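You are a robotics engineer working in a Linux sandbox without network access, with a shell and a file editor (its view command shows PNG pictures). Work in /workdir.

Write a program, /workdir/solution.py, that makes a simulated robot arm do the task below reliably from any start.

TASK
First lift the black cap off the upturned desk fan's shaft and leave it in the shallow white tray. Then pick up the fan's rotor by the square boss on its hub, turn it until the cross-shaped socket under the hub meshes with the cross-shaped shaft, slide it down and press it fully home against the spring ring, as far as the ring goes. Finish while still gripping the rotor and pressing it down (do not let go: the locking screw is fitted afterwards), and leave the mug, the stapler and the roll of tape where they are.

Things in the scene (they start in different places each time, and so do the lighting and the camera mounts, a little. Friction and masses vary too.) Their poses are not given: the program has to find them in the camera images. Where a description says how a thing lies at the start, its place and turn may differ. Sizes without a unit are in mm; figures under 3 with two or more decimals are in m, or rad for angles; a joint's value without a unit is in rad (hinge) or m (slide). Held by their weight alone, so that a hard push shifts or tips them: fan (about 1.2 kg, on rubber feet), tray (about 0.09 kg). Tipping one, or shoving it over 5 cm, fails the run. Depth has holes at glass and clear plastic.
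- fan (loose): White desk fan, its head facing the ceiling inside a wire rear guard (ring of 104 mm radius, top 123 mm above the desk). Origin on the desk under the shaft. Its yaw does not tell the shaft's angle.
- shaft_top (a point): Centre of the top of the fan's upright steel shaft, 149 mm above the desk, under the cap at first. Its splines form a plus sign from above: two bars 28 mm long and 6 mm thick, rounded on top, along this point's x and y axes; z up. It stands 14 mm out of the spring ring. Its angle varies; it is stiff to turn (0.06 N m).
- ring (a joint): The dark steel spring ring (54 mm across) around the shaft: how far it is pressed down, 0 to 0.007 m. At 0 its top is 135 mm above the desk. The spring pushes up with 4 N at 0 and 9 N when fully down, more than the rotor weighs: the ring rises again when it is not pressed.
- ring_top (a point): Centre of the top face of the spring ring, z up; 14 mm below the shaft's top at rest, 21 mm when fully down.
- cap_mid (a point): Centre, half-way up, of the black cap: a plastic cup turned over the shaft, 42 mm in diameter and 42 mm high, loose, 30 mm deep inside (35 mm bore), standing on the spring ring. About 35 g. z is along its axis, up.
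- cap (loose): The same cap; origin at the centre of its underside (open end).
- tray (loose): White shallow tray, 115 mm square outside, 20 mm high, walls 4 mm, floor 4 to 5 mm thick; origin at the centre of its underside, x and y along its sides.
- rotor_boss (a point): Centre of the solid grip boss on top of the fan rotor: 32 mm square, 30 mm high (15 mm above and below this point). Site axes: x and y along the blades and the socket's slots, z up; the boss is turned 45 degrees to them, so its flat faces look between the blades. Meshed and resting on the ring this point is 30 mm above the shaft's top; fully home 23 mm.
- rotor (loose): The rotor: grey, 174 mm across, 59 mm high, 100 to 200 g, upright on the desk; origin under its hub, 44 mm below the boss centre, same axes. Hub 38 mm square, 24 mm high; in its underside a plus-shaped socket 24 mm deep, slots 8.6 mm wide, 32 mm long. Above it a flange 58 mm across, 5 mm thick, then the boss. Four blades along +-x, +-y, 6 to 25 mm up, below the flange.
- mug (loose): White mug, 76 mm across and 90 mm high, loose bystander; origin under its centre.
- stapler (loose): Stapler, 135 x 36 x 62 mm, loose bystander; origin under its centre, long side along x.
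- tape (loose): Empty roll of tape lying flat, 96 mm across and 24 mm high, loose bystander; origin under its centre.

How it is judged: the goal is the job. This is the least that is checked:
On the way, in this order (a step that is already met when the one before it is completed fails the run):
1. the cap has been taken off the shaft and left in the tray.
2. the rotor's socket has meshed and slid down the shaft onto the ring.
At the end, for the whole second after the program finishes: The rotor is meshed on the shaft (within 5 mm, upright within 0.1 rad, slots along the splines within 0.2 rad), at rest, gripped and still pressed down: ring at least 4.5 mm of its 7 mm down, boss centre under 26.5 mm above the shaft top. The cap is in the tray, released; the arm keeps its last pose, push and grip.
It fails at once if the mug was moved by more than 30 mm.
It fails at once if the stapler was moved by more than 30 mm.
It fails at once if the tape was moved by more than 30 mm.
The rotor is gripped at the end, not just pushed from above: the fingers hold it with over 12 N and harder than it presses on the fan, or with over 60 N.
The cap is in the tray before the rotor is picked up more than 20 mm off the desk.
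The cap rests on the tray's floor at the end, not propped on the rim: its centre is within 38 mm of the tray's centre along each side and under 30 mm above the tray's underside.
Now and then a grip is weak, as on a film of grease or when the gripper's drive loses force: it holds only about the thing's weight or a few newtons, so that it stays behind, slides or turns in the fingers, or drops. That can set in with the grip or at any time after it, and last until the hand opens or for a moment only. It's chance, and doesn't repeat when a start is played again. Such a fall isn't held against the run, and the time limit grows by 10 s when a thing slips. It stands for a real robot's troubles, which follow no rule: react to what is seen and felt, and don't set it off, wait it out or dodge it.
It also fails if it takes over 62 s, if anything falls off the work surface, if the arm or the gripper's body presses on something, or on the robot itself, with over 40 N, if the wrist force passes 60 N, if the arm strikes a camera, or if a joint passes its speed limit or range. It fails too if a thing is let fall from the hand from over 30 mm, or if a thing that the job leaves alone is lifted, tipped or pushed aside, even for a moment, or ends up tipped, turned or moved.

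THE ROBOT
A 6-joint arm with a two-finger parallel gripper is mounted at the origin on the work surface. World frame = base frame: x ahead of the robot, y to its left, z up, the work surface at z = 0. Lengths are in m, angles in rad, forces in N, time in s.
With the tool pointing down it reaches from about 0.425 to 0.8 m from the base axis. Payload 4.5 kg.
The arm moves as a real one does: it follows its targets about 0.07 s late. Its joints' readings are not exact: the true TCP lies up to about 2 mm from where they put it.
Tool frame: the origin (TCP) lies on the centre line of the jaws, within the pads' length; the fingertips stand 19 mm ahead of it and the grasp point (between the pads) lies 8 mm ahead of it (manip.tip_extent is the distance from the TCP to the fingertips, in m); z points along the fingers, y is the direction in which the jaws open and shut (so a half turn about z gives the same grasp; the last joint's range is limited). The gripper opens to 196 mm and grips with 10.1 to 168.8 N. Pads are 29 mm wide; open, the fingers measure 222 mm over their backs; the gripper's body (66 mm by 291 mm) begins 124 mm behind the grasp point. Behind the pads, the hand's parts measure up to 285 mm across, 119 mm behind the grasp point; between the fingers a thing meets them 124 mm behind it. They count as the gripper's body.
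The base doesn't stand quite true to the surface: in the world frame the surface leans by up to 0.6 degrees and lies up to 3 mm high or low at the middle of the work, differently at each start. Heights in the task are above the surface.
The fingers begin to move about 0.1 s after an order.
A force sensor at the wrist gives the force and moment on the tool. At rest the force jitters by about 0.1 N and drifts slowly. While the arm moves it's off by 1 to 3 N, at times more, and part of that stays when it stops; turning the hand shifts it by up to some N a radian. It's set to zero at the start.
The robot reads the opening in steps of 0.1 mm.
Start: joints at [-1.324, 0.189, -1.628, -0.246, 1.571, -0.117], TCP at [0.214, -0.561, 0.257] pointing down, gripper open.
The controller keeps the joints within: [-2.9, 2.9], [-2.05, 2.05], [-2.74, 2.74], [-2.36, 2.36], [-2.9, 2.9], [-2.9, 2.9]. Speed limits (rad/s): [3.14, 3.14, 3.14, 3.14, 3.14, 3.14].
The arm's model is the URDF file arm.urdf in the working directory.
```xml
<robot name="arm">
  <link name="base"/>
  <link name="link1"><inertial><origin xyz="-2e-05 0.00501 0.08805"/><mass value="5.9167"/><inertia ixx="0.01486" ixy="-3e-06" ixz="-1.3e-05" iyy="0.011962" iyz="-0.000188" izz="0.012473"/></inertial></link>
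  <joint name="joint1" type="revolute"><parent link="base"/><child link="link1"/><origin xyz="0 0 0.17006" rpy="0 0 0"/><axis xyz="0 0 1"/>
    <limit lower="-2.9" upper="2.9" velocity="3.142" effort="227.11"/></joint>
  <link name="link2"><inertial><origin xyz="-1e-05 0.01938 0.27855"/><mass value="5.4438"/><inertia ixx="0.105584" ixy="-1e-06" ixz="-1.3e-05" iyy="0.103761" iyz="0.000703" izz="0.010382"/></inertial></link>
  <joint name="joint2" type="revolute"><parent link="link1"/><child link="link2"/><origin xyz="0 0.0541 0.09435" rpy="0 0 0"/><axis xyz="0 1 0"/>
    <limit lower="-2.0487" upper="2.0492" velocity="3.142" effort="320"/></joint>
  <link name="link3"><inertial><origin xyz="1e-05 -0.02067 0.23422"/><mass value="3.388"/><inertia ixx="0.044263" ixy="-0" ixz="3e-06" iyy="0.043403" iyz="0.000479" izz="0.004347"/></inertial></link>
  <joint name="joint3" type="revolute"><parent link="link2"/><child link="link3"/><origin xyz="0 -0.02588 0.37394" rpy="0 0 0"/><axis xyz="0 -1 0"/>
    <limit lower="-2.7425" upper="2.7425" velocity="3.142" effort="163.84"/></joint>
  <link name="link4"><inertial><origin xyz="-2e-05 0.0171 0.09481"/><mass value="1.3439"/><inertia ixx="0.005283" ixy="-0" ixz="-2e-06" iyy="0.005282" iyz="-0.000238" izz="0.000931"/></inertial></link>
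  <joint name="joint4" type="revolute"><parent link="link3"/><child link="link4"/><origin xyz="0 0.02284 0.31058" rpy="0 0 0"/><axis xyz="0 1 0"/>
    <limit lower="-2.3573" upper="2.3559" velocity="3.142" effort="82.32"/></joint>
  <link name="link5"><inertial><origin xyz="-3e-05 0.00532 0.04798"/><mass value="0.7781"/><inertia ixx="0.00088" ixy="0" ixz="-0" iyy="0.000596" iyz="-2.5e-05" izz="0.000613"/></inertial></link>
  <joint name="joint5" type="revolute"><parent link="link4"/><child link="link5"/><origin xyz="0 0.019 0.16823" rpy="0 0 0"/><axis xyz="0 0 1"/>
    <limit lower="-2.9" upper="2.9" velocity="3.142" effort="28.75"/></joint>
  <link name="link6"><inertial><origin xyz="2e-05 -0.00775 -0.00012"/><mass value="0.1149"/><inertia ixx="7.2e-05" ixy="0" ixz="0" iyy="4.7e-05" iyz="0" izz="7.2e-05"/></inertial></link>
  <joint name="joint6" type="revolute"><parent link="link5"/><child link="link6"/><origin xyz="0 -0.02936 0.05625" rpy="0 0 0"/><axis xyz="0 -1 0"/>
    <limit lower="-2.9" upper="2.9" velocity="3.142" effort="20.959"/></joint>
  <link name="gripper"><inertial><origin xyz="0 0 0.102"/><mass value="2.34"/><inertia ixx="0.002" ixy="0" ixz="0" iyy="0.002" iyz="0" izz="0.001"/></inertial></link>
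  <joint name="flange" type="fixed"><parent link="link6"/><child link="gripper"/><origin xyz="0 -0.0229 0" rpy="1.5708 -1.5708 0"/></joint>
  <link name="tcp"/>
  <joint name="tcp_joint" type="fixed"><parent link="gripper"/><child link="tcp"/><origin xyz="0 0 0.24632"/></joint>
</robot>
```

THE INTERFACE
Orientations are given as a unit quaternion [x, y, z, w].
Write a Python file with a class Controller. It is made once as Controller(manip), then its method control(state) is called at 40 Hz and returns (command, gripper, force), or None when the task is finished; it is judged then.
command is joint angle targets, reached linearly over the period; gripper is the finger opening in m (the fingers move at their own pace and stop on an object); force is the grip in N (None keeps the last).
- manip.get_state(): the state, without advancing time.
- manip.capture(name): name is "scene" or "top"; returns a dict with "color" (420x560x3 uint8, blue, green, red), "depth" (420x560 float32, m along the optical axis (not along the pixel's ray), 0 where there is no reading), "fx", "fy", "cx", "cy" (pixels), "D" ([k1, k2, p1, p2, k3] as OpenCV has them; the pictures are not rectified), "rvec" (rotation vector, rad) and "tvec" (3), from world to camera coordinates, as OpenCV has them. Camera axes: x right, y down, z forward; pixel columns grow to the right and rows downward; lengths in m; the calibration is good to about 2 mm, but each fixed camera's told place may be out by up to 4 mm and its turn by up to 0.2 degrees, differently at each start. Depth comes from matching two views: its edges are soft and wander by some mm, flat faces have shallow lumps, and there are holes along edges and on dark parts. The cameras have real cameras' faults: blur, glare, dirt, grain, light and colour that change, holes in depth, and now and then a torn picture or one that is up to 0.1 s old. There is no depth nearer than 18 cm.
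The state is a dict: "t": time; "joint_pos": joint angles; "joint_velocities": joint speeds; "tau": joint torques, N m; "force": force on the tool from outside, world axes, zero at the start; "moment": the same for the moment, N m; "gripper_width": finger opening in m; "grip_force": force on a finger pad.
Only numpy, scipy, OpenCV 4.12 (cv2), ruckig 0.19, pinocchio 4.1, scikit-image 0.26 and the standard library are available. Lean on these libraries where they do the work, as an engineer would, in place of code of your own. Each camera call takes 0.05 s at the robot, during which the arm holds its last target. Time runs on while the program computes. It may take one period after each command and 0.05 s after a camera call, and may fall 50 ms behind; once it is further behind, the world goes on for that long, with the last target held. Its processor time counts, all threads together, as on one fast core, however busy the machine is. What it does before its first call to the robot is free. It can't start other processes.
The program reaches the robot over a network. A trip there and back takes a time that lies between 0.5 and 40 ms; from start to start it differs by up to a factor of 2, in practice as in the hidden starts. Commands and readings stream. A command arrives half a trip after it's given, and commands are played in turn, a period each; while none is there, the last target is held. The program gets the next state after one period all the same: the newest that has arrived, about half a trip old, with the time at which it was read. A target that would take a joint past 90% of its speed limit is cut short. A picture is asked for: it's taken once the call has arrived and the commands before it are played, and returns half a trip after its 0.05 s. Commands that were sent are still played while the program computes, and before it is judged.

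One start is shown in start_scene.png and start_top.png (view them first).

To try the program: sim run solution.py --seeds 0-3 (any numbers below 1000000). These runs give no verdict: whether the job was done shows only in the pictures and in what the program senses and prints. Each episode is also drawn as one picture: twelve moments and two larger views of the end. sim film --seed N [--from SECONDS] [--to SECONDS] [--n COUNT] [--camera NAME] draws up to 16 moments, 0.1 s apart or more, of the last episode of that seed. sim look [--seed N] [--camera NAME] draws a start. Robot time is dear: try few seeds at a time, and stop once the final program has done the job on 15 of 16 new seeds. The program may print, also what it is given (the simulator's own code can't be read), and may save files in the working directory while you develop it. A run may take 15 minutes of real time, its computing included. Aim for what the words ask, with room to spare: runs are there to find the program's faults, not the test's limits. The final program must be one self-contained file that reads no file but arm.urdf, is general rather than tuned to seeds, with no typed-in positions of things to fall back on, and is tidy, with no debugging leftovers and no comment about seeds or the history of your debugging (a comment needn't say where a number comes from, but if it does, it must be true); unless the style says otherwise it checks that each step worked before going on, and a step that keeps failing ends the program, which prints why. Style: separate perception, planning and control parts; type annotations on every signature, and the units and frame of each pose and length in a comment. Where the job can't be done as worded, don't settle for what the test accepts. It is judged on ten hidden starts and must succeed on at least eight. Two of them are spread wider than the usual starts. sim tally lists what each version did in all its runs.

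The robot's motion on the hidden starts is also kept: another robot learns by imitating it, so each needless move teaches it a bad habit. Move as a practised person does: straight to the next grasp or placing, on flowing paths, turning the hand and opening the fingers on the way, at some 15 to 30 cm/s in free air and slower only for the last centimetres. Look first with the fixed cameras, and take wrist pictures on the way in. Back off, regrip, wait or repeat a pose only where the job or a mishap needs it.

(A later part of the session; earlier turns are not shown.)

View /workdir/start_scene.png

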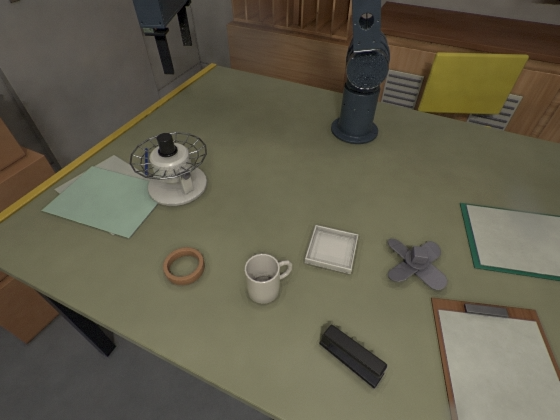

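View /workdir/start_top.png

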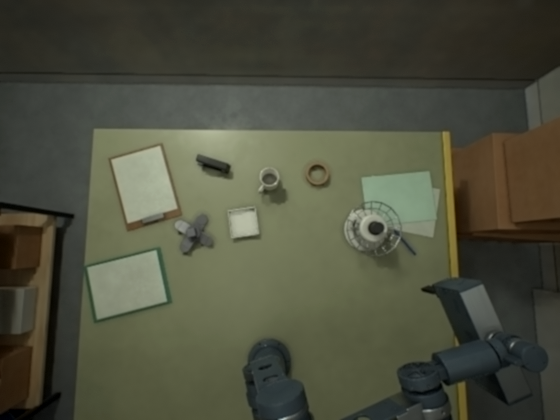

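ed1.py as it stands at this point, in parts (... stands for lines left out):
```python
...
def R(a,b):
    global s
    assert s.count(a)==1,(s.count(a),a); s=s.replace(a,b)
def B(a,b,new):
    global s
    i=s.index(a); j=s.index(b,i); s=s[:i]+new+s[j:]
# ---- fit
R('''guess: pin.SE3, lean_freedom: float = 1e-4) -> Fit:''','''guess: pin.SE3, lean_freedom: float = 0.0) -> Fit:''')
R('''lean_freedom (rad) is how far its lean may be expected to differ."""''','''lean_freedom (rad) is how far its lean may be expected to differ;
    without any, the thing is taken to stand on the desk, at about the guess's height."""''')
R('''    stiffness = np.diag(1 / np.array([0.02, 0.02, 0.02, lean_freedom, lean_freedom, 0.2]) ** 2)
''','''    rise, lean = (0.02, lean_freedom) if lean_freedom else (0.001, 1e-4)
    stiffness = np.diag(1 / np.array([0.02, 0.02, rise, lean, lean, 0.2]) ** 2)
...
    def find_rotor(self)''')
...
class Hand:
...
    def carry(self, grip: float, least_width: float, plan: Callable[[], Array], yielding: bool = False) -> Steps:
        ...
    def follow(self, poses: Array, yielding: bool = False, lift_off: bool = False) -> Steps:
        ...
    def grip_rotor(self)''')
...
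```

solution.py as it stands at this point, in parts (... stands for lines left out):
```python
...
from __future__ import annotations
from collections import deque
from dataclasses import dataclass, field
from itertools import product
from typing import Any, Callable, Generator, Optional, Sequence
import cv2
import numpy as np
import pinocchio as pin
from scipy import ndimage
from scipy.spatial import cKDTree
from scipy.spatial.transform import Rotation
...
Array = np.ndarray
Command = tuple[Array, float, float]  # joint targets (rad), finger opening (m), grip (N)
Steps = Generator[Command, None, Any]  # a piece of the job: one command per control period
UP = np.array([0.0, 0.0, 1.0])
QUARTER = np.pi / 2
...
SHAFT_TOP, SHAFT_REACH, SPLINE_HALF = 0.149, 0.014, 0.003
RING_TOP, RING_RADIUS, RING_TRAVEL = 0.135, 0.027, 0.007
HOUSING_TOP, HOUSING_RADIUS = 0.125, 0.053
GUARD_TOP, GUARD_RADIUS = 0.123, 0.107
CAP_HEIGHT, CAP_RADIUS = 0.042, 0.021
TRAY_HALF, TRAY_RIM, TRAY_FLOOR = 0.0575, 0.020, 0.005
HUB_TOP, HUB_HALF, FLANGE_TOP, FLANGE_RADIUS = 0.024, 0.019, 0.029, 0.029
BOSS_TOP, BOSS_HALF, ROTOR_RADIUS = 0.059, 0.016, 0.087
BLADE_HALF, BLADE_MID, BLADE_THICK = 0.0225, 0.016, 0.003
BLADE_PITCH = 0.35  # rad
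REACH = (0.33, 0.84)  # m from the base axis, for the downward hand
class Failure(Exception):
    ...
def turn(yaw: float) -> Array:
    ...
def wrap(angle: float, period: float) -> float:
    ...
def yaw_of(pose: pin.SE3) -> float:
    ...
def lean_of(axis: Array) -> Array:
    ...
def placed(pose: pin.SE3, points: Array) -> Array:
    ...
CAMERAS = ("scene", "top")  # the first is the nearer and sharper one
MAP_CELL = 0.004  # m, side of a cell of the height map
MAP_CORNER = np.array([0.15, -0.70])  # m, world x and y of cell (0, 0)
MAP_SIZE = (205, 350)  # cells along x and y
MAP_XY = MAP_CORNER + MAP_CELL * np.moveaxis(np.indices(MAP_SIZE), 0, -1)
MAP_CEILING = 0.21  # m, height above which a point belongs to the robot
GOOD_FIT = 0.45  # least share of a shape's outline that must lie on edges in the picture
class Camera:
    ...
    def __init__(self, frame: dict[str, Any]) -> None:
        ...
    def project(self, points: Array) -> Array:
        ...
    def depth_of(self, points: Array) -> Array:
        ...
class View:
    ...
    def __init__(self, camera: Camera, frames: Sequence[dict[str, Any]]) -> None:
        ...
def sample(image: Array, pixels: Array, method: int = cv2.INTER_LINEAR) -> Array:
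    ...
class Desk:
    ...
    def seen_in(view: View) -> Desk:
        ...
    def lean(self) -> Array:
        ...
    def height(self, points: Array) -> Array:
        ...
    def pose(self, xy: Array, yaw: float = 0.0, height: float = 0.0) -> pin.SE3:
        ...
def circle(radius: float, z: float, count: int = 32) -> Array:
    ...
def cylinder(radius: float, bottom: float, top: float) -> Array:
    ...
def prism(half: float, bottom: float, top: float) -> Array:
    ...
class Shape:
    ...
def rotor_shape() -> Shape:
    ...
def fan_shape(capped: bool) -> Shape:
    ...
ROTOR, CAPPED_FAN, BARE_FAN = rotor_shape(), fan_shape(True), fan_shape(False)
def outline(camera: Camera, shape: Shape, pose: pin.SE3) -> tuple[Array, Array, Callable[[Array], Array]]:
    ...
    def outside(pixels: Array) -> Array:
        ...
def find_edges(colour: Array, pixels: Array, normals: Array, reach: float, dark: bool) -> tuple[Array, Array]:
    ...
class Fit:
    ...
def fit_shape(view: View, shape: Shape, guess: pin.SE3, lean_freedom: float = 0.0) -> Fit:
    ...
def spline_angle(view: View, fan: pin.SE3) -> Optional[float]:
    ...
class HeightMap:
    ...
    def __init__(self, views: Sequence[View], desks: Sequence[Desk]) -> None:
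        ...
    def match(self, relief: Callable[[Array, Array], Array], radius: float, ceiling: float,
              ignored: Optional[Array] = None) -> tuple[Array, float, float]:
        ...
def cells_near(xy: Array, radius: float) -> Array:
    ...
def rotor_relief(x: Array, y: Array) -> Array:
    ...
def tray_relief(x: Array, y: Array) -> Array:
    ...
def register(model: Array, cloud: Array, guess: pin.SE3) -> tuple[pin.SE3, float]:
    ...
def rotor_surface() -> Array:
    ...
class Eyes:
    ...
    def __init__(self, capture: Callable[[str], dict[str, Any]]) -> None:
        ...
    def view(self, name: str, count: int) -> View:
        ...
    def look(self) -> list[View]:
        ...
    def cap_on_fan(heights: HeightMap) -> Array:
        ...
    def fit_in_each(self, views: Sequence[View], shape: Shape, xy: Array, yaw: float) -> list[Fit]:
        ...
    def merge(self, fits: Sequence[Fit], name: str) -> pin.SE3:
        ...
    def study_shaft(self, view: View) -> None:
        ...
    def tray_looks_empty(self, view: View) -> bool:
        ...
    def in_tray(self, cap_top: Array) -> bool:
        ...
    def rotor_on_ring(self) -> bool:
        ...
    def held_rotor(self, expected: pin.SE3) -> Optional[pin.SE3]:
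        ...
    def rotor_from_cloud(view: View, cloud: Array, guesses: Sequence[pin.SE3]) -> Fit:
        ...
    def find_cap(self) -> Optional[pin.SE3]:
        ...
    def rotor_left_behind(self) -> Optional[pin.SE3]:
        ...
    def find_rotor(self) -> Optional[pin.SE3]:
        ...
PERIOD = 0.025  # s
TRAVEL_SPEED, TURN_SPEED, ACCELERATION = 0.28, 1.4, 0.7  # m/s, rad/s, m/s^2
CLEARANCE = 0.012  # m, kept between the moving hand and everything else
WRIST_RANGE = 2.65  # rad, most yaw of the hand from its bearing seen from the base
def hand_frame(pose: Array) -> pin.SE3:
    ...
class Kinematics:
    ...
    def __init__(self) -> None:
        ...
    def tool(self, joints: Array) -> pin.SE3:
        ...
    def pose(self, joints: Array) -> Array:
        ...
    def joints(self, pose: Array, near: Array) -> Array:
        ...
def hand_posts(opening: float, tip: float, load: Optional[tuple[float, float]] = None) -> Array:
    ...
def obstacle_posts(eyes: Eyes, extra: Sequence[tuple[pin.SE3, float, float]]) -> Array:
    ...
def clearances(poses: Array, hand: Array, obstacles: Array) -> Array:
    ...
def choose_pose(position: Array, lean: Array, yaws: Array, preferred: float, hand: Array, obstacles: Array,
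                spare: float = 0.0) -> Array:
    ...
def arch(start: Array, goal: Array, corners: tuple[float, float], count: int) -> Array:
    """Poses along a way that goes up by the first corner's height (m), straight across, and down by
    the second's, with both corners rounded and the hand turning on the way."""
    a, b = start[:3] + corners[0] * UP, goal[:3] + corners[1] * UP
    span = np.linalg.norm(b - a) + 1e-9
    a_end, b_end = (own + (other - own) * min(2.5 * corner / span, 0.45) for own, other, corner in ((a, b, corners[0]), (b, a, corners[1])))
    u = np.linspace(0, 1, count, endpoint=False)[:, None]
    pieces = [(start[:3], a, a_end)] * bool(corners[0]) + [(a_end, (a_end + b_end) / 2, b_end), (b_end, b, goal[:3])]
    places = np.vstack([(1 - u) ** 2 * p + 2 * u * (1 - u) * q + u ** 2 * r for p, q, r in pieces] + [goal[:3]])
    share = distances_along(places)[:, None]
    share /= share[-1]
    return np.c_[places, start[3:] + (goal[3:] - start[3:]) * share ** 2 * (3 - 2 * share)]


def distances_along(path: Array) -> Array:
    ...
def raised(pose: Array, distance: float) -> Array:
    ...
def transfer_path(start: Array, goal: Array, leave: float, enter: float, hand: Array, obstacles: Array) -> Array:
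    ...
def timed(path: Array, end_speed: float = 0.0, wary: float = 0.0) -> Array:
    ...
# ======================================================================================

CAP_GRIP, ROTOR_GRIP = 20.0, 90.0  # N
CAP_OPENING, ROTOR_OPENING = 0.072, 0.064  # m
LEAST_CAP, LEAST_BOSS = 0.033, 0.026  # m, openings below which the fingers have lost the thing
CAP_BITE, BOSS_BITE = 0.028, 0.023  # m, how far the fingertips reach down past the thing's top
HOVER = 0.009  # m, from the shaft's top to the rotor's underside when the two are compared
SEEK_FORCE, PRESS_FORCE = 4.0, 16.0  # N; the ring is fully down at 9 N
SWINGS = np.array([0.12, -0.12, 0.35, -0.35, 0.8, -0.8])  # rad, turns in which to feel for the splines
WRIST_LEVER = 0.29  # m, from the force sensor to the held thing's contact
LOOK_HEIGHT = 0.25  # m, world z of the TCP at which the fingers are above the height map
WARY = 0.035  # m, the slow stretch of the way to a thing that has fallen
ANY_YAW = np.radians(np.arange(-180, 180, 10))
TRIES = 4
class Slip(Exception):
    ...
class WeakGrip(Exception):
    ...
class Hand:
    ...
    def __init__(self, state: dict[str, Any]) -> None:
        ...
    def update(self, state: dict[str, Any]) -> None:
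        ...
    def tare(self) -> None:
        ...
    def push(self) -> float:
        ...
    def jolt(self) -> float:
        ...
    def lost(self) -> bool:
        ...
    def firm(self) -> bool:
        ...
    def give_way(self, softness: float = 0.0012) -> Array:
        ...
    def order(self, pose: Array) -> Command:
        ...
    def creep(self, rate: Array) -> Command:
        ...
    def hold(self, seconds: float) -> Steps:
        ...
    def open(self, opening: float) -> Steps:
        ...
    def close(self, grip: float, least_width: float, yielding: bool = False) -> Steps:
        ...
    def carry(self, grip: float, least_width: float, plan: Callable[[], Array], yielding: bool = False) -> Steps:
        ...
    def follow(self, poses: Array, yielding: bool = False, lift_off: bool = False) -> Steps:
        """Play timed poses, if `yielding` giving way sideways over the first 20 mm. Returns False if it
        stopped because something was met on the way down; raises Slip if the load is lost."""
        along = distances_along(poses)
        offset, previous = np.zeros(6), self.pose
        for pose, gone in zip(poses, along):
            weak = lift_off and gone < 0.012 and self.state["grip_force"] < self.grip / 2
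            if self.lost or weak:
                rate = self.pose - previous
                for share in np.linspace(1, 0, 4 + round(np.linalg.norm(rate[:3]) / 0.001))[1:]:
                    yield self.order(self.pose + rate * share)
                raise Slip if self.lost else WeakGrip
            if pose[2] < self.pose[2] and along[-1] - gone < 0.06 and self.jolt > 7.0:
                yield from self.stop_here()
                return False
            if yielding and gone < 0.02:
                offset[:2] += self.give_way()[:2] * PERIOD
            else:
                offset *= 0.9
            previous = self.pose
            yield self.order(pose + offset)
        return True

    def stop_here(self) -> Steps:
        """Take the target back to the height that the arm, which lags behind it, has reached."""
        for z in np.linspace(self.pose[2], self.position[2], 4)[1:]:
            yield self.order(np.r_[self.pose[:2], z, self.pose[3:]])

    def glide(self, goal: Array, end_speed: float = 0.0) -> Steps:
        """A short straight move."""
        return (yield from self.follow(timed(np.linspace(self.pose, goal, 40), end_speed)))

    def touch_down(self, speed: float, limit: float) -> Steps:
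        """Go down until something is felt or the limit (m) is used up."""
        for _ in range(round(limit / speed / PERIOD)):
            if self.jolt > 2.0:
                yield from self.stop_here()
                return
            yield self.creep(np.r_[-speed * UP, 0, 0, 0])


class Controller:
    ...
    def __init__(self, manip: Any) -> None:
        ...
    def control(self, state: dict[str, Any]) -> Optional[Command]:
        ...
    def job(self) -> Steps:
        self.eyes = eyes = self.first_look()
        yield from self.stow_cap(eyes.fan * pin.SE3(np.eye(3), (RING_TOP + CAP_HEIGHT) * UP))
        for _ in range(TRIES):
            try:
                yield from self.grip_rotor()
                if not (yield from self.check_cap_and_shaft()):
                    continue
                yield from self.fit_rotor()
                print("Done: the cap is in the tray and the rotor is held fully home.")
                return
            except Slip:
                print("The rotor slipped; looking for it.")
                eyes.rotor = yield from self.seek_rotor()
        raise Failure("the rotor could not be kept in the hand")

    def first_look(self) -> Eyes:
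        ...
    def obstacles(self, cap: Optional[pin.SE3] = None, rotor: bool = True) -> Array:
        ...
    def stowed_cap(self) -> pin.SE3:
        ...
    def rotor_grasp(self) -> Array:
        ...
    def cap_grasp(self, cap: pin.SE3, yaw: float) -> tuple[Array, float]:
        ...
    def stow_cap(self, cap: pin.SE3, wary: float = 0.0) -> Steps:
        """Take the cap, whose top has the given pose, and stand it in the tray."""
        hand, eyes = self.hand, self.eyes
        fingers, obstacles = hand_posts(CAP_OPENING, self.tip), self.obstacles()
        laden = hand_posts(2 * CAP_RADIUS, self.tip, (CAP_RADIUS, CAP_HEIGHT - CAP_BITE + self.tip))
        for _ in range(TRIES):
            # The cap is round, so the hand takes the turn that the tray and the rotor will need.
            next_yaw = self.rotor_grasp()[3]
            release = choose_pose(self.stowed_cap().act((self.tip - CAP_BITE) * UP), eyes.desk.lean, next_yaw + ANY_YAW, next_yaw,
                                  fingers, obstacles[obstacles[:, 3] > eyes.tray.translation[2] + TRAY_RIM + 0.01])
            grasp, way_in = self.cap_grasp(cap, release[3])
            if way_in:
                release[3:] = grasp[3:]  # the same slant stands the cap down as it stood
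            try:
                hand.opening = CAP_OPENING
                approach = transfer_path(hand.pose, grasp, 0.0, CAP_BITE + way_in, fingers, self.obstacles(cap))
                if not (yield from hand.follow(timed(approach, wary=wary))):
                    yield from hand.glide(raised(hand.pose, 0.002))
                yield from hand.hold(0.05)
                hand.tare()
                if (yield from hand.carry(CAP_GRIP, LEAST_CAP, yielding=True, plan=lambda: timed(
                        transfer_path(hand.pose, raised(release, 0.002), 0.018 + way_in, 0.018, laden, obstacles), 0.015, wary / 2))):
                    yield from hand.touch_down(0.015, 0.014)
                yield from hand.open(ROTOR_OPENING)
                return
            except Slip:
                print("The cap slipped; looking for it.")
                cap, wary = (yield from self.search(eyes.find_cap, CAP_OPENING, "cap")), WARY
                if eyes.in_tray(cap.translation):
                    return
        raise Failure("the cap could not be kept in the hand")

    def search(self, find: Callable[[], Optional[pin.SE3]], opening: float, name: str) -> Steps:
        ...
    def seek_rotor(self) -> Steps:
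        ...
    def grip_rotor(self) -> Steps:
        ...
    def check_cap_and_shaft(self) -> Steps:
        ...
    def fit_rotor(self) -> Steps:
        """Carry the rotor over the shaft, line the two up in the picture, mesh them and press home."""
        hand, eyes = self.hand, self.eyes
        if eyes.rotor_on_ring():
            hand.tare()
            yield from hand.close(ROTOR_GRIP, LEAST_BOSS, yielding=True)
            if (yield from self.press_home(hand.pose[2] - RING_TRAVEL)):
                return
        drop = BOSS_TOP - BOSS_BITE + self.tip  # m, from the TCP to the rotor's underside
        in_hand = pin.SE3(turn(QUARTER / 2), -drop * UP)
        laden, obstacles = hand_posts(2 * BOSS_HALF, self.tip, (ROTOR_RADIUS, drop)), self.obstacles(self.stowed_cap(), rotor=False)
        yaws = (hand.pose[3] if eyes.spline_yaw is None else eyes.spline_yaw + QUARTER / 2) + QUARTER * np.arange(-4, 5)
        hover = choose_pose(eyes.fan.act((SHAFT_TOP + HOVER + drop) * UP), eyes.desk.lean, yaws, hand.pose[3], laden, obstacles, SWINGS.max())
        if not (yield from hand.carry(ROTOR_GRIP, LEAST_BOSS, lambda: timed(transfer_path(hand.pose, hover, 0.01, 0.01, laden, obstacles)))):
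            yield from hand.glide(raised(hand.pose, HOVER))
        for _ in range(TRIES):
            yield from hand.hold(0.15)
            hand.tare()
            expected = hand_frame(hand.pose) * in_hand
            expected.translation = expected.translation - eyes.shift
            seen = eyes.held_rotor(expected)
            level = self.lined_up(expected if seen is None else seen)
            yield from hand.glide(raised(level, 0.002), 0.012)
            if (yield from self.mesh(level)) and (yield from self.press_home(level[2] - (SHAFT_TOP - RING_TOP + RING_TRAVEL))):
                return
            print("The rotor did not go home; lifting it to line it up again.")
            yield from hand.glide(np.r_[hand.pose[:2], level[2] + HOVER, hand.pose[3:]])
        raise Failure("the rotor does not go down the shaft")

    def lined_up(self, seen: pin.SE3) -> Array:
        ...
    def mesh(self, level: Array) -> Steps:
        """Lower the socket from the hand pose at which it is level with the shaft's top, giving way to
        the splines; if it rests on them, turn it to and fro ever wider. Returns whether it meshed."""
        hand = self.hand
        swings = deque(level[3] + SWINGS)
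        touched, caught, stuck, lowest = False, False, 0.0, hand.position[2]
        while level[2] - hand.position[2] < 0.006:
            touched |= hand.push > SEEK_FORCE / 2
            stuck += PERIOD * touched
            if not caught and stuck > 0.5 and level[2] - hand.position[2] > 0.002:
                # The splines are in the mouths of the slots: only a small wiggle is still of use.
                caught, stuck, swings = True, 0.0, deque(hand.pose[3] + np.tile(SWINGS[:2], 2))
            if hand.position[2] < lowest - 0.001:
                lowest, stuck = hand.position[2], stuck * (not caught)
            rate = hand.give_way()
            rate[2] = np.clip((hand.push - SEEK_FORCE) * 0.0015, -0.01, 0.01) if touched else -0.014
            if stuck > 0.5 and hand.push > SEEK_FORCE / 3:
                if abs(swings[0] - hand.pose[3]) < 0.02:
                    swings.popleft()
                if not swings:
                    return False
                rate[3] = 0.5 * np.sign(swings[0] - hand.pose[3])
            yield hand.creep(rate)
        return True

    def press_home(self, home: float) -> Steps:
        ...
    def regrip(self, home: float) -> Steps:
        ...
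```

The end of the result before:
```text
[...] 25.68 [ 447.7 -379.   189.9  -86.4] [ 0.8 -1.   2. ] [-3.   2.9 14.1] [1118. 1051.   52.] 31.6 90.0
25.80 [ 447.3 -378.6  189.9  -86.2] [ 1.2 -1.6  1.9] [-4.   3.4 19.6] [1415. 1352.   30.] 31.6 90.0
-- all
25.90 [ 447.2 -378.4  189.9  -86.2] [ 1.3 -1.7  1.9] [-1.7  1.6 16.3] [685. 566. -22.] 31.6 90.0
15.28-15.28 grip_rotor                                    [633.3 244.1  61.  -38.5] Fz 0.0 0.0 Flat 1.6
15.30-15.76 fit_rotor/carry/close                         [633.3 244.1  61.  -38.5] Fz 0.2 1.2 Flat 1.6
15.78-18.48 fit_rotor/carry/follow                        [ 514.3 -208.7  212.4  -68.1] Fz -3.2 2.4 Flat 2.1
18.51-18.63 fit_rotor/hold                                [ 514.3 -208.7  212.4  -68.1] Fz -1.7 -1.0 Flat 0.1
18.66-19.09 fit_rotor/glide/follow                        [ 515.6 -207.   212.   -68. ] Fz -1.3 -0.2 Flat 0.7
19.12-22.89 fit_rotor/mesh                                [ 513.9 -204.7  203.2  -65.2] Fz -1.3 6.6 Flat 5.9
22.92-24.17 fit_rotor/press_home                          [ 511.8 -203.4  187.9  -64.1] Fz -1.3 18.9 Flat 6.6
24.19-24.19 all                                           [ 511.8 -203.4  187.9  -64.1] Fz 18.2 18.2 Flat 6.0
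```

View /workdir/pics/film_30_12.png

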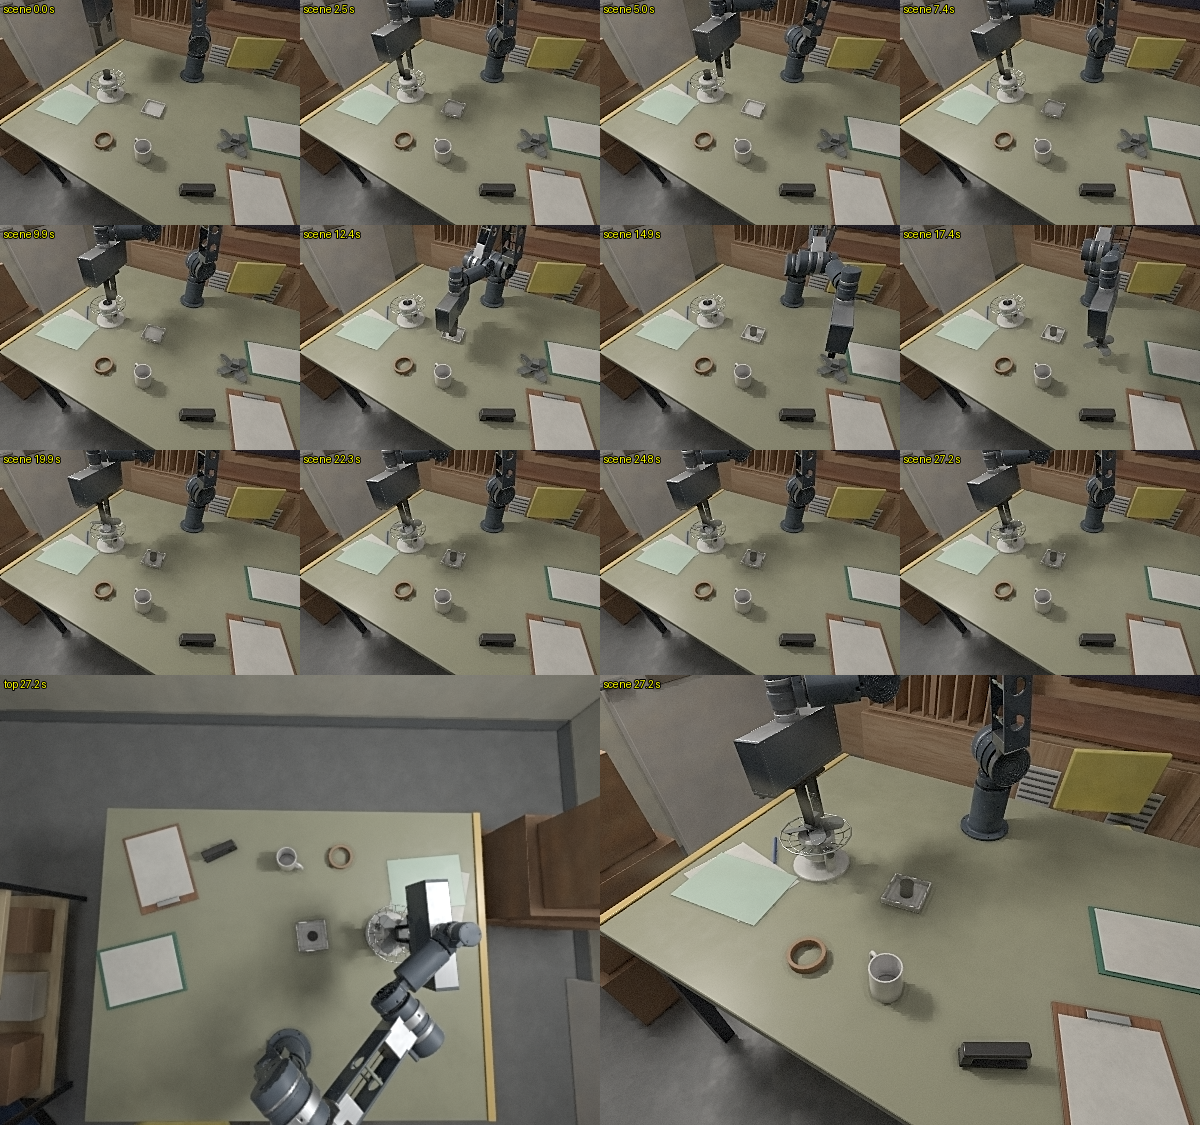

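```bash
cd /workdir; cat > ed7.py <<'E'
exec(open('ed1.py').read().split('# ---- fit')[0])
R('''                yield from self.stop_here()
                return False
''','''                yield from self.stop_here()
                yield from self.glide(raised(self.pose, 0.003))
                yield from self.hold(0.2)
                return (yield from self.feel_towards(poses[-1]))
''')
R('''Returns False if it
        stopped because something was met on the way down; raises Slip if the load is lost."""''','''After a jolt on the
        way down it goes on by feel. Returns whether it arrived; raises Slip if the load is lost."""''')
B("    def glide(","class Controller",'''    def glide(self, goal: Array) -> Steps:
        """A straight move to a hand pose."""
        return (yield from self.follow(timed(np.linspace(self.pose, goal, 40))))

    def feel_towards(self, goal: Array) -> Steps:
        """Move slowly to a hand pose, or until something is touched; returns whether it arrived."""
        count = int(np.linalg.norm(goal[:3] - self.pose[:3]) / TOUCH_SPEED / PERIOD) + 1
        rate = (goal - self.pose) / (count * PERIOD)
        for _ in range(count):
            if self.jolt > 2.0:
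                yield from self.stop_here()
                return False
            yield self.creep(rate)
        return True


''')
R("yield from hand.touch_down(0.015, 0.014)","yield from hand.feel_towards(raised(release, -0.012))")
R("laden, obstacles), 0.015, wary / 2)","laden, obstacles), TOUCH_SPEED, wary / 2)")
R("if touched else -0.014","if touched else -TOUCH_SPEED")
R("SEEK_FORCE, PRESS_FORCE =","TOUCH_SPEED = 0.014  # m/s, when a contact is expected\nSEEK_FORCE, PRESS_FORCE =")
R('''            yield from hand.glide(raised(level, 0.002), 0.012)
''','''            if np.linalg.norm(level[4:] - hand.pose[4:]) > 0.02:
                # Leaning the hand shifts the wrist sensor's zero, so zero it and look once more.
                print("The rotor has turned in the fingers; setting it upright.")
                yield from hand.glide(raised(level, HOVER))
                in_hand = hand_frame(level).inverse() * pin.SE3(
                    eyes.desk.pose(level[:2], level[3] + QUARTER / 2).rotation, eyes.seen_fan.act(SHAFT_TOP * UP) + eyes.shift)
                continue
            yield from hand.follow(timed(bend_between(hand.pose, raised(level, 0.007), raised(level, 0.001), 40), TOUCH_SPEED))
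''')
R('''            yield from hand.glide(raised(hand.pose, HOVER))
        for _ in range(TRIES):''','''            yield from hand.glide(raised(hand.pose, HOVER))
        for _ in range(TRIES + 1):''')
R('''def arch(''','''def bend_between(start: Array, corner: Array, end: Array, count: int) -> Array:
    """Rows along the quadratic Bezier curve that rounds a corner, from its start up to its end."""
    u = np.linspace(0, 1, count, endpoint=False)[:, None]
    return (1 - u) ** 2 * start + 2 * u * (1 - u) * corner + u ** 2 * end


def arch(''')
R('''    u = np.linspace(0, 1, count, endpoint=False)[:, None]
    pieces''','''    pieces''')
R("[(1 - u) ** 2 * p + 2 * u * (1 - u) * q + u ** 2 * r for p, q, r in pieces]","[bend_between(*piece, count) for piece in pieces]")
R('''                print("Done: the cap is in the tray and the rotor is held fully home.")
''','''                print(f"Done: the cap is in the tray and the rotor is home, pressed with {self.hand.push:.0f} N "
                      f"and gripped with {self.hand.state['grip_force']:.0f} N.")
''')
open('solution.py','w').write(s)
E
python ed7.py; sed -n '/^class Hand:/,$p' solution.py
```

```text
class Hand:
    """Streams the arm's and gripper's targets and reads what they feel."""

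    def __init__(self, state: dict[str, Any]) -> None:
        self.kinematics = Kinematics()
        self.joints = np.array(state["joint_pos"], float)
        self.pose = self.kinematics.pose(self.joints)  # hand pose last ordered
        self.opening, self.grip = float(state["gripper_width"]), CAP_GRIP  # m, N
        self.least_width = 0.0  # m, below this opening the held thing is gone; 0 with an empty hand
        self.wrenches: deque[Array] = deque(maxlen=12)  # latest forces (N) and moments (N m), world axes
        self.zero = np.zeros(6)
        self.update(state)

    def update(self, state: dict[str, Any]) -> None:
        self.state = state
        self.position = self.kinematics.tool(np.asarray(state["joint_pos"], float)).translation  # m, TCP as read
        self.wrenches.append(np.r_[state["force"], state["moment"]])

    def tare(self) -> None:
        self.zero = np.mean(list(self.wrenches)[-4:], axis=0)

    @property
    def push(self) -> float:
        """Upward force (N) on the hand since the last tare."""
        return float(self.wrenches[-1][2] - self.zero[2])

    @property
    def jolt(self) -> float:
        """Upward force (N) on the hand above that of the last moments."""
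        return float(self.wrenches[-1][2] - np.median([wrench[2] for wrench in self.wrenches]))

    @property
    def lost(self) -> bool:
        return self.state["gripper_width"] < self.least_width

    @property
    def firm(self) -> bool:
        return self.state["grip_force"] > 0.8 * self.grip

    def give_way(self, softness: float = 0.0012) -> Array:
        """Rate of the hand pose that yields to sideways loads (softness in m/s per N) and to twist.
        The loads are taken from the moments, which unlike the forces stay true when the hand moves and turns."""
        moment = self.wrenches[-1][3:] - self.zero[3:]
        load = np.array([-moment[1] / WRIST_LEVER, moment[0] / WRIST_LEVER, 0, moment[2], 0, 0])
        slack, limit = np.array([0.15, 0.15, 0, 0.015, 0, 0]), np.array([0.01, 0.01, 0, 0.15, 0, 0])
        return np.clip((load - np.clip(load, -slack, slack)) * [softness, softness, 0, 2.0, 0, 0], -limit, limit)

    def order(self, pose: Array) -> Command:
        self.joints, self.pose = self.kinematics.joints(pose, self.joints), pose
        return self.joints.copy(), self.opening, self.grip

    def creep(self, rate: Array) -> Command:
        if self.lost:
            raise Slip
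        return self.order(self.pose + rate * PERIOD)

    def hold(self, seconds: float) -> Steps:
        for _ in range(round(seconds / PERIOD)):
            yield self.order(self.pose)

    def open(self, opening: float) -> Steps:
        """Let go, and wait until the fingers are clear of the thing."""
        clear = min(self.state["gripper_width"] + 0.006, opening - 0.002)
        self.opening, self.least_width = opening, 0.0
        for _ in range(40):
            yield self.order(self.pose)
            if self.state["gripper_width"] > clear:
                return
        raise Failure("the fingers do not open")

    def close(self, grip: float, least_width: float, yielding: bool = False) -> Steps:
        """Grip a thing; a grip that does not reach its force is made afresh."""
        for _ in range(TRIES):
            self.opening, self.grip, self.least_width = 0.0, grip, least_width
            steady = 0
            for _ in range(32):
                yield self.creep(self.give_way() * yielding)
                steady = steady + 1 if self.firm else 0
                if steady >= 3:
                    return
            print("The grip is weak; gripping afresh.")
            yield from self.open(self.state["gripper_width"] + 0.014)
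        raise Failure("the gripper does not reach its force")

    def carry(self, grip: float, least_width: float, plan: Callable[[], Array], yielding: bool = False) -> Steps:
        """Grip a thing and take it along the timed poses that `plan` gives from there; returns as
        `follow` does. If the grip fails at lift-off, the thing is set back and gripped afresh."""
        for _ in range(TRIES):
            yield from self.close(grip, least_width, yielding)
            start = self.pose
            try:
                return (yield from self.follow(plan(), yielding, lift_off=True))
            except WeakGrip:
                print("The grip is weak; gripping afresh.")
                yield from self.glide(start)
                yield from self.open(self.state["gripper_width"] + 0.014)
        raise Failure("the grip keeps losing its force")

    def follow(self, poses: Array, yielding: bool = False, lift_off: bool = False) -> Steps:
        """Play timed poses, if `yielding` giving way sideways over the first 20 mm. After a jolt on the
        way down it goes on by feel. Returns whether it arrived; raises Slip if the load is lost."""
        along = distances_along(poses)
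        offset, previous = np.zeros(6), self.pose
        for pose, gone in zip(poses, along):
            weak = lift_off and gone < 0.012 and self.state["grip_force"] < self.grip / 2
            if self.lost or weak:
                rate = self.pose - previous
                for share in np.linspace(1, 0, 4 + round(np.linalg.norm(rate[:3]) / 0.001))[1:]:
                    yield self.order(self.pose + rate * share)
                raise Slip if self.lost else WeakGrip
            if pose[2] < self.pose[2] and along[-1] - gone < 0.06 and self.jolt > 7.0:
                yield from self.stop_here()
                yield from self.glide(raised(self.pose, 0.003))
                yield from self.hold(0.2)
                return (yield from self.feel_towards(poses[-1]))
            if yielding and gone < 0.02:
                offset[:2] += self.give_way()[:2] * PERIOD
            else:
                offset *= 0.9
            previous = self.pose
            yield self.order(pose + offset)
        return True

    def stop_here(self) -> Steps:
        """Take the target back to the height that the arm, which lags behind it, has reached."""
        for z in np.linspace(self.pose[2], self.position[2], 4)[1:]:
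            yield self.order(np.r_[self.pose[:2], z, self.pose[3:]])

    def glide(self, goal: Array) -> Steps:
        """A straight move to a hand pose."""
        return (yield from self.follow(timed(np.linspace(self.pose, goal, 40))))

    def feel_towards(self, goal: Array) -> Steps:
        """Move slowly to a hand pose, or until something is touched; returns whether it arrived."""
        count = int(np.linalg.norm(goal[:3] - self.pose[:3]) / TOUCH_SPEED / PERIOD) + 1
        rate = (goal - self.pose) / (count * PERIOD)
        for _ in range(count):
            if self.jolt > 2.0:
                yield from self.stop_here()
                return False
            yield self.creep(rate)
        return True


class Controller:
    """The job, step by step."""

    def __init__(self, manip: Any) -> None:
        self.manip = manip
        self.tip = float(manip.tip_extent)  # m, from the TCP to the fingertips
        self.hand = Hand(manip.get_state())
        self.eyes: Eyes
        self.steps = self.job()

    def control(self, state: dict[str, Any]) -> Optional[Command]:
        self.hand.update(state)
        try:
            return next(self.steps, None)
        except Failure as failure:
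            print(f"Stopped: {failure}.")
            return None

    def job(self) -> Steps:
        self.eyes = eyes = self.first_look()
        yield from self.stow_cap(eyes.fan * pin.SE3(np.eye(3), (RING_TOP + CAP_HEIGHT) * UP))
        for _ in range(TRIES):
            try:
                yield from self.grip_rotor()
                if not (yield from self.check_cap_and_shaft()):
                    continue
                yield from self.fit_rotor()
                print(f"Done: the cap is in the tray and the rotor is home, pressed with {self.hand.push:.0f} N "
                      f"and gripped with {self.hand.state['grip_force']:.0f} N.")
                return
            except Slip:
                print("The rotor slipped; looking for it.")
                eyes.rotor = yield from self.seek_rotor()
        raise Failure("the rotor could not be kept in the hand")

    def first_look(self) -> Eyes:
        """Find everything, with fresh pictures if the first ones do not do."""
        for _ in range(TRIES - 1):
            try:
                return Eyes(self.manip.capture)
            except Failure as failure:
                print(f"Looking again: {failure}.")
        return Eyes(self.manip.capture)

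    def obstacles(self, cap: Optional[pin.SE3] = None, rotor: bool = True) -> Array:
        """Obstacle posts, with the cap (pose of its top) and the rotor if they are not in the hand."""
        extra = [(self.eyes.rotor, ROTOR_RADIUS, FLANGE_TOP), (self.eyes.rotor, 0.023, BOSS_TOP)] if rotor else []
        return obstacle_posts(self.eyes, extra + ([(cap, CAP_RADIUS, 0.0)] if cap is not None else []))

    def stowed_cap(self) -> pin.SE3:
        """Pose of the cap's top when it stands in the middle of the tray."""
        return self.eyes.tray * pin.SE3(np.eye(3), (TRAY_FLOOR + CAP_HEIGHT) * UP)

    def rotor_grasp(self) -> Array:
        """Hand pose with the pads on two faces of the boss."""
        rotor = self.eyes.rotor
        lean = lean_of(rotor.rotation[:, 2])
        if np.linalg.norm(lean) > 0.7:
            raise Failure("the rotor lies too steeply to be picked up")
        yaw = yaw_of(pin.SE3(pin.exp3(-np.r_[lean, 0]) @ rotor.rotation, np.zeros(3)))
        return choose_pose(rotor.act((BOSS_TOP - BOSS_BITE + self.tip) * UP), lean, yaw + QUARTER * np.arange(-4.5, 5),
                           self.hand.pose[3], hand_posts(ROTOR_OPENING, self.tip), self.obstacles(rotor=False))

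    def cap_grasp(self, cap: pin.SE3, yaw: float) -> tuple[Array, float]:
        """Hand pose, turned near the given yaw, with the pads around the cap (pose of its top), and
        how much further than usual (m) the hand has to come in and leave in a straight line."""
        eyes = self.eyes
        position, yaws, lean, way_in = cap.act((self.tip - CAP_BITE) * UP), yaw + ANY_YAW, eyes.desk.lean, 0.0
        outward = (cap.translation - eyes.fan.translation) * [1, 1, 0]
        radius = np.linalg.norm(outward)
        if RING_RADIUS < radius < GUARD_RADIUS + 0.035:  # fallen by the guard: the jaws run along its rim
            yaws = np.arctan2(outward[1], outward[0]) + np.pi * np.arange(-1, 2)
            if eyes.desk.height(cap.translation) < 0.08:  # under it: slant in
                lean, way_in = 0.35 * np.cross(UP, outward)[:2] / radius, 0.11
            elif radius < GUARD_RADIUS - 0.01:  # inside it: keep the pads off the rim
                position -= outward / radius * max(radius - 0.068, 0)
        return choose_pose(position, lean, yaws, yaw, hand_posts(CAP_OPENING, self.tip), self.obstacles()), way_in

    def stow_cap(self, cap: pin.SE3, wary: float = 0.0) -> Steps:
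        """Take the cap, whose top has the given pose, and stand it in the tray."""
        hand, eyes = self.hand, self.eyes
        fingers, obstacles = hand_posts(CAP_OPENING, self.tip), self.obstacles()
        laden = hand_posts(2 * CAP_RADIUS, self.tip, (CAP_RADIUS, CAP_HEIGHT - CAP_BITE + self.tip))
        for _ in range(TRIES):
            # The cap is round, so the hand takes the turn that the tray and the rotor will need.
            next_yaw = self.rotor_grasp()[3]
            release = choose_pose(self.stowed_cap().act((self.tip - CAP_BITE) * UP), eyes.desk.lean, next_yaw + ANY_YAW, next_yaw,
                                  fingers, obstacles[obstacles[:, 3] > eyes.tray.translation[2] + TRAY_RIM + 0.01])
            grasp, way_in = self.cap_grasp(cap, release[3])
            if way_in:
                release[3:] = grasp[3:]  # the same slant stands the cap down as it stood
            try:
                hand.opening = CAP_OPENING
                approach = transfer_path(hand.pose, grasp, 0.0, CAP_BITE + way_in, fingers, self.obstacles(cap))
                if not (yield from hand.follow(timed(approach, wary=wary))):
                    yield from hand.glide(raised(hand.pose, 0.002))
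                yield from hand.hold(0.05)
                hand.tare()
                if (yield from hand.carry(CAP_GRIP, LEAST_CAP, yielding=True, plan=lambda: timed(
                        transfer_path(hand.pose, raised(release, 0.002), 0.018 + way_in, 0.018, laden, obstacles), TOUCH_SPEED, wary / 2))):
                    yield from hand.feel_towards(raised(release, -0.012))
                yield from hand.open(ROTOR_OPENING)
                return
            except Slip:
                print("The cap slipped; looking for it.")
                cap, wary = (yield from self.search(eyes.find_cap, CAP_OPENING, "cap")), WARY
                if eyes.in_tray(cap.translation):
                    return
        raise Failure("the cap could not be kept in the hand")

    def search(self, find: Callable[[], Optional[pin.SE3]], opening: float, name: str) -> Steps:
        """Rise, and step aside if need be, until a lost thing is seen lying still; returns its pose."""
        hand = self.hand
        hand.opening, hand.least_width = opening, 0.0
        above = np.r_[hand.pose[:2], max(hand.pose[2] + 0.005, LOOK_HEIGHT), hand.pose[3], self.eyes.desk.lean]
        for swing in np.array([0.0, -0.5, 0.5]) * (1 if above[1] < 0 else -1):
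            yield from hand.glide(np.r_[turn(swing) @ above[:3], above[3] + swing, above[4:]])
            yield from hand.hold(0.15)
            before = find()
            for _ in range(6):
                if before is None:
                    break
                now = find()
                if now is not None and np.linalg.norm(now.translation - before.translation) < 0.004:
                    return now
                before = now
        raise Failure(f"no {name} is to be seen")

    def seek_rotor(self) -> Steps:
        """Pose of the rotor after a slip; one that merely stayed behind is found without backing off."""
        hand, eyes = self.hand, self.eyes
        if np.linalg.norm(hand.pose[:3] - eyes.rotor.translation) < 0.16:
            hand.opening, hand.least_width = ROTOR_OPENING, 0.0
            yield from hand.hold(0.2)
            rotor = eyes.rotor_left_behind()
            if rotor is not None:
                return rotor
        return (yield from self.search(eyes.find_rotor, ROTOR_OPENING, "rotor with its boss up"))

    def grip_rotor(self) -> Steps:
        """Bring the fingers around the boss and start them closing."""
        hand = self.hand
        fingers, obstacles = hand_posts(ROTOR_OPENING, self.tip), self.obstacles(self.stowed_cap())
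        leave = CAP_BITE if clearances(hand.pose[None], fingers, obstacles)[0] < CLEARANCE else 0.0
        path = transfer_path(hand.pose, self.rotor_grasp(), leave, BOSS_BITE + 0.002, fingers, obstacles)
        hand.opening = ROTOR_OPENING
        fallen = abs(self.eyes.desk.height(self.eyes.rotor.translation)) > 0.004
        if not (yield from hand.follow(timed(path, wary=WARY * fallen))):
            yield from hand.glide(raised(hand.pose, 0.004))
        hand.opening, hand.grip = 0.0, ROTOR_GRIP
        yield hand.order(hand.pose)

    def check_cap_and_shaft(self) -> Steps:
        """While the fingers close, look at the bare shaft and the tray. Returns False if the cap was
        not there, and the hand had to leave the rotor to fetch it."""
        view = self.eyes.view("scene", 5)
        if not self.eyes.tray_looks_empty(view):
            self.eyes.study_shaft(view)
            return True
        print("The cap is not in the tray; looking for it.")
        yield self.hand.order(self.hand.pose)
        yield from self.hand.open(ROTOR_OPENING)
        cap = yield from self.search(self.eyes.find_cap, CAP_OPENING, "cap")
        if not self.eyes.in_tray(cap.translation):
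            yield from self.stow_cap(cap, WARY)
        return False

    def fit_rotor(self) -> Steps:
        """Carry the rotor over the shaft, line the two up in the picture, mesh them and press home."""
        hand, eyes = self.hand, self.eyes
        if eyes.rotor_on_ring():
            hand.tare()
            yield from hand.close(ROTOR_GRIP, LEAST_BOSS, yielding=True)
            if (yield from self.press_home(hand.pose[2] - RING_TRAVEL)):
                return
        drop = BOSS_TOP - BOSS_BITE + self.tip  # m, from the TCP to the rotor's underside
        in_hand = pin.SE3(turn(QUARTER / 2), -drop * UP)
        laden, obstacles = hand_posts(2 * BOSS_HALF, self.tip, (ROTOR_RADIUS, drop)), self.obstacles(self.stowed_cap(), rotor=False)
        yaws = (hand.pose[3] if eyes.spline_yaw is None else eyes.spline_yaw + QUARTER / 2) + QUARTER * np.arange(-4, 5)
        hover = choose_pose(eyes.fan.act((SHAFT_TOP + HOVER + drop) * UP), eyes.desk.lean, yaws, hand.pose[3], laden, obstacles, SWINGS.max())
        if not (yield from hand.carry(ROTOR_GRIP, LEAST_BOSS, lambda: timed(transfer_path(hand.pose, hover, 0.01, 0.01, laden, obstacles)))):
            yield from hand.glide(raised(hand.pose, HOVER))
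        for _ in range(TRIES + 1):
            yield from hand.hold(0.15)
            hand.tare()
            expected = hand_frame(hand.pose) * in_hand
            expected.translation = expected.translation - eyes.shift
            seen = eyes.held_rotor(expected)
            level = self.lined_up(expected if seen is None else seen)
            if np.linalg.norm(level[4:] - hand.pose[4:]) > 0.02:
                # Leaning the hand shifts the wrist sensor's zero, so zero it and look once more.
                print("The rotor has turned in the fingers; setting it upright.")
                yield from hand.glide(raised(level, HOVER))
                in_hand = hand_frame(level).inverse() * pin.SE3(
                    eyes.desk.pose(level[:2], level[3] + QUARTER / 2).rotation, eyes.seen_fan.act(SHAFT_TOP * UP) + eyes.shift)
                continue
            yield from hand.follow(timed(bend_between(hand.pose, raised(level, 0.007), raised(level, 0.001), 40), TOUCH_SPEED))
            if (yield from self.mesh(level)) and (yield from self.press_home(level[2] - (SHAFT_TOP - RING_TOP + RING_TRAVEL))):
                return
            print("The rotor did not go home; lifting it to line it up again.")
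            yield from hand.glide(np.r_[hand.pose[:2], level[2] + HOVER, hand.pose[3:]])
        raise Failure("the rotor does not go down the shaft")

    def lined_up(self, seen: pin.SE3) -> Array:
        """Hand pose that puts the rotor, now at this seen pose, with its socket square on the shaft's top."""
        pose, eyes = self.hand.pose, self.eyes
        upright = eyes.seen_fan.rotation[:, 2]
        righting = np.cross(seen.rotation[:, 2], upright)
        righting *= np.linalg.norm(righting) > 0.035  # less is within the fit's noise and the socket's play
        righted = pin.SE3(pin.exp3(righting) @ seen.rotation, seen.translation)
        twist = 0.0 if eyes.spline_yaw is None else wrap(eyes.spline_yaw - yaw_of(righted), QUARTER)
        rotation = turn(twist) @ pin.exp3(righting)
        position = eyes.seen_fan.act(SHAFT_TOP * UP) + eyes.shift + rotation @ (pose[:3] - seen.translation - eyes.shift)
        return np.r_[position, pose[3] + twist, lean_of(rotation @ hand_frame(pose).rotation[:, 2])]

    def mesh(self, level: Array) -> Steps:
        """Lower the socket from the hand pose at which it is level with the shaft's top, giving way to
        the splines; if it rests on them, turn it to and fro ever wider. Returns whether it meshed."""
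        hand = self.hand
        swings = deque(level[3] + SWINGS)
        touched, caught, stuck, lowest = False, False, 0.0, hand.position[2]
        while level[2] - hand.position[2] < 0.006:
            touched |= hand.push > SEEK_FORCE / 2
            stuck += PERIOD * touched
            if not caught and stuck > 0.5 and level[2] - hand.position[2] > 0.002:
                # The splines are in the mouths of the slots: only a small wiggle is still of use.
                caught, stuck, swings = True, 0.0, deque(hand.pose[3] + np.tile(SWINGS[:2], 2))
            if hand.position[2] < lowest - 0.001:
                lowest, stuck = hand.position[2], stuck * (not caught)
            rate = hand.give_way()
            rate[2] = np.clip((hand.push - SEEK_FORCE) * 0.0015, -0.01, 0.01) if touched else -TOUCH_SPEED
            if stuck > 0.5 and hand.push > SEEK_FORCE / 3:
                if abs(swings[0] - hand.pose[3]) < 0.02:
                    swings.popleft()
                if not swings:
                    return False
                rate[3] = 0.5 * np.sign(swings[0] - hand.pose[3])
            yield hand.creep(rate)
        return True

    def press_home(self, home: float) -> Steps:
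        """Slide the meshed rotor down until the ring stops, with the TCP near world z `home` (m), and
        hold the push. A grip that gives way is made afresh. Returns whether it is firmly home."""
        hand = self.hand
        for _ in range(TRIES):
            heights: deque[float] = deque(maxlen=10)
            for _ in range(round(4.0 / PERIOD)):
                gap = hand.position[2] - home
                heights.append(hand.position[2] if hand.push > PRESS_FORCE - 3 else np.nan)
                stopped = len(heights) == heights.maxlen and np.ptp(heights) < 0.0004
                if stopped and -0.0035 < gap < 0.005 and hand.firm:
                    return True
                if gap < -0.0035 or stopped and gap < 0.005:
                    break
                if hand.push < 11.0:  # the ring still gives
                    rate = hand.give_way()
                    rate[2] = -np.clip(3 * gap, 0.005, 0.022)
                else:
                    rate = hand.give_way(0.0007)
                    rate[2] = (hand.push - PRESS_FORCE) * 0.0002
                yield hand.creep(rate)
            else:
                return False
            print("The grip gave way on the boss; gripping afresh.")
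            yield from self.regrip(home)
        raise Failure("the grip keeps giving way")

    def regrip(self, home: float) -> Steps:
        """Ease off from `home` (m, world z of the TCP), let the ring carry the meshed rotor and grip its boss anew."""
        hand = self.hand
        yield from hand.glide(np.r_[hand.pose[:2], home + RING_TRAVEL, hand.pose[3:]])
        yield from hand.open(2 * BOSS_HALF + 0.014)
        yield from hand.hold(0.1)
        hand.tare()
        yield from hand.close(ROTOR_GRIP, LEAST_BOSS)
```

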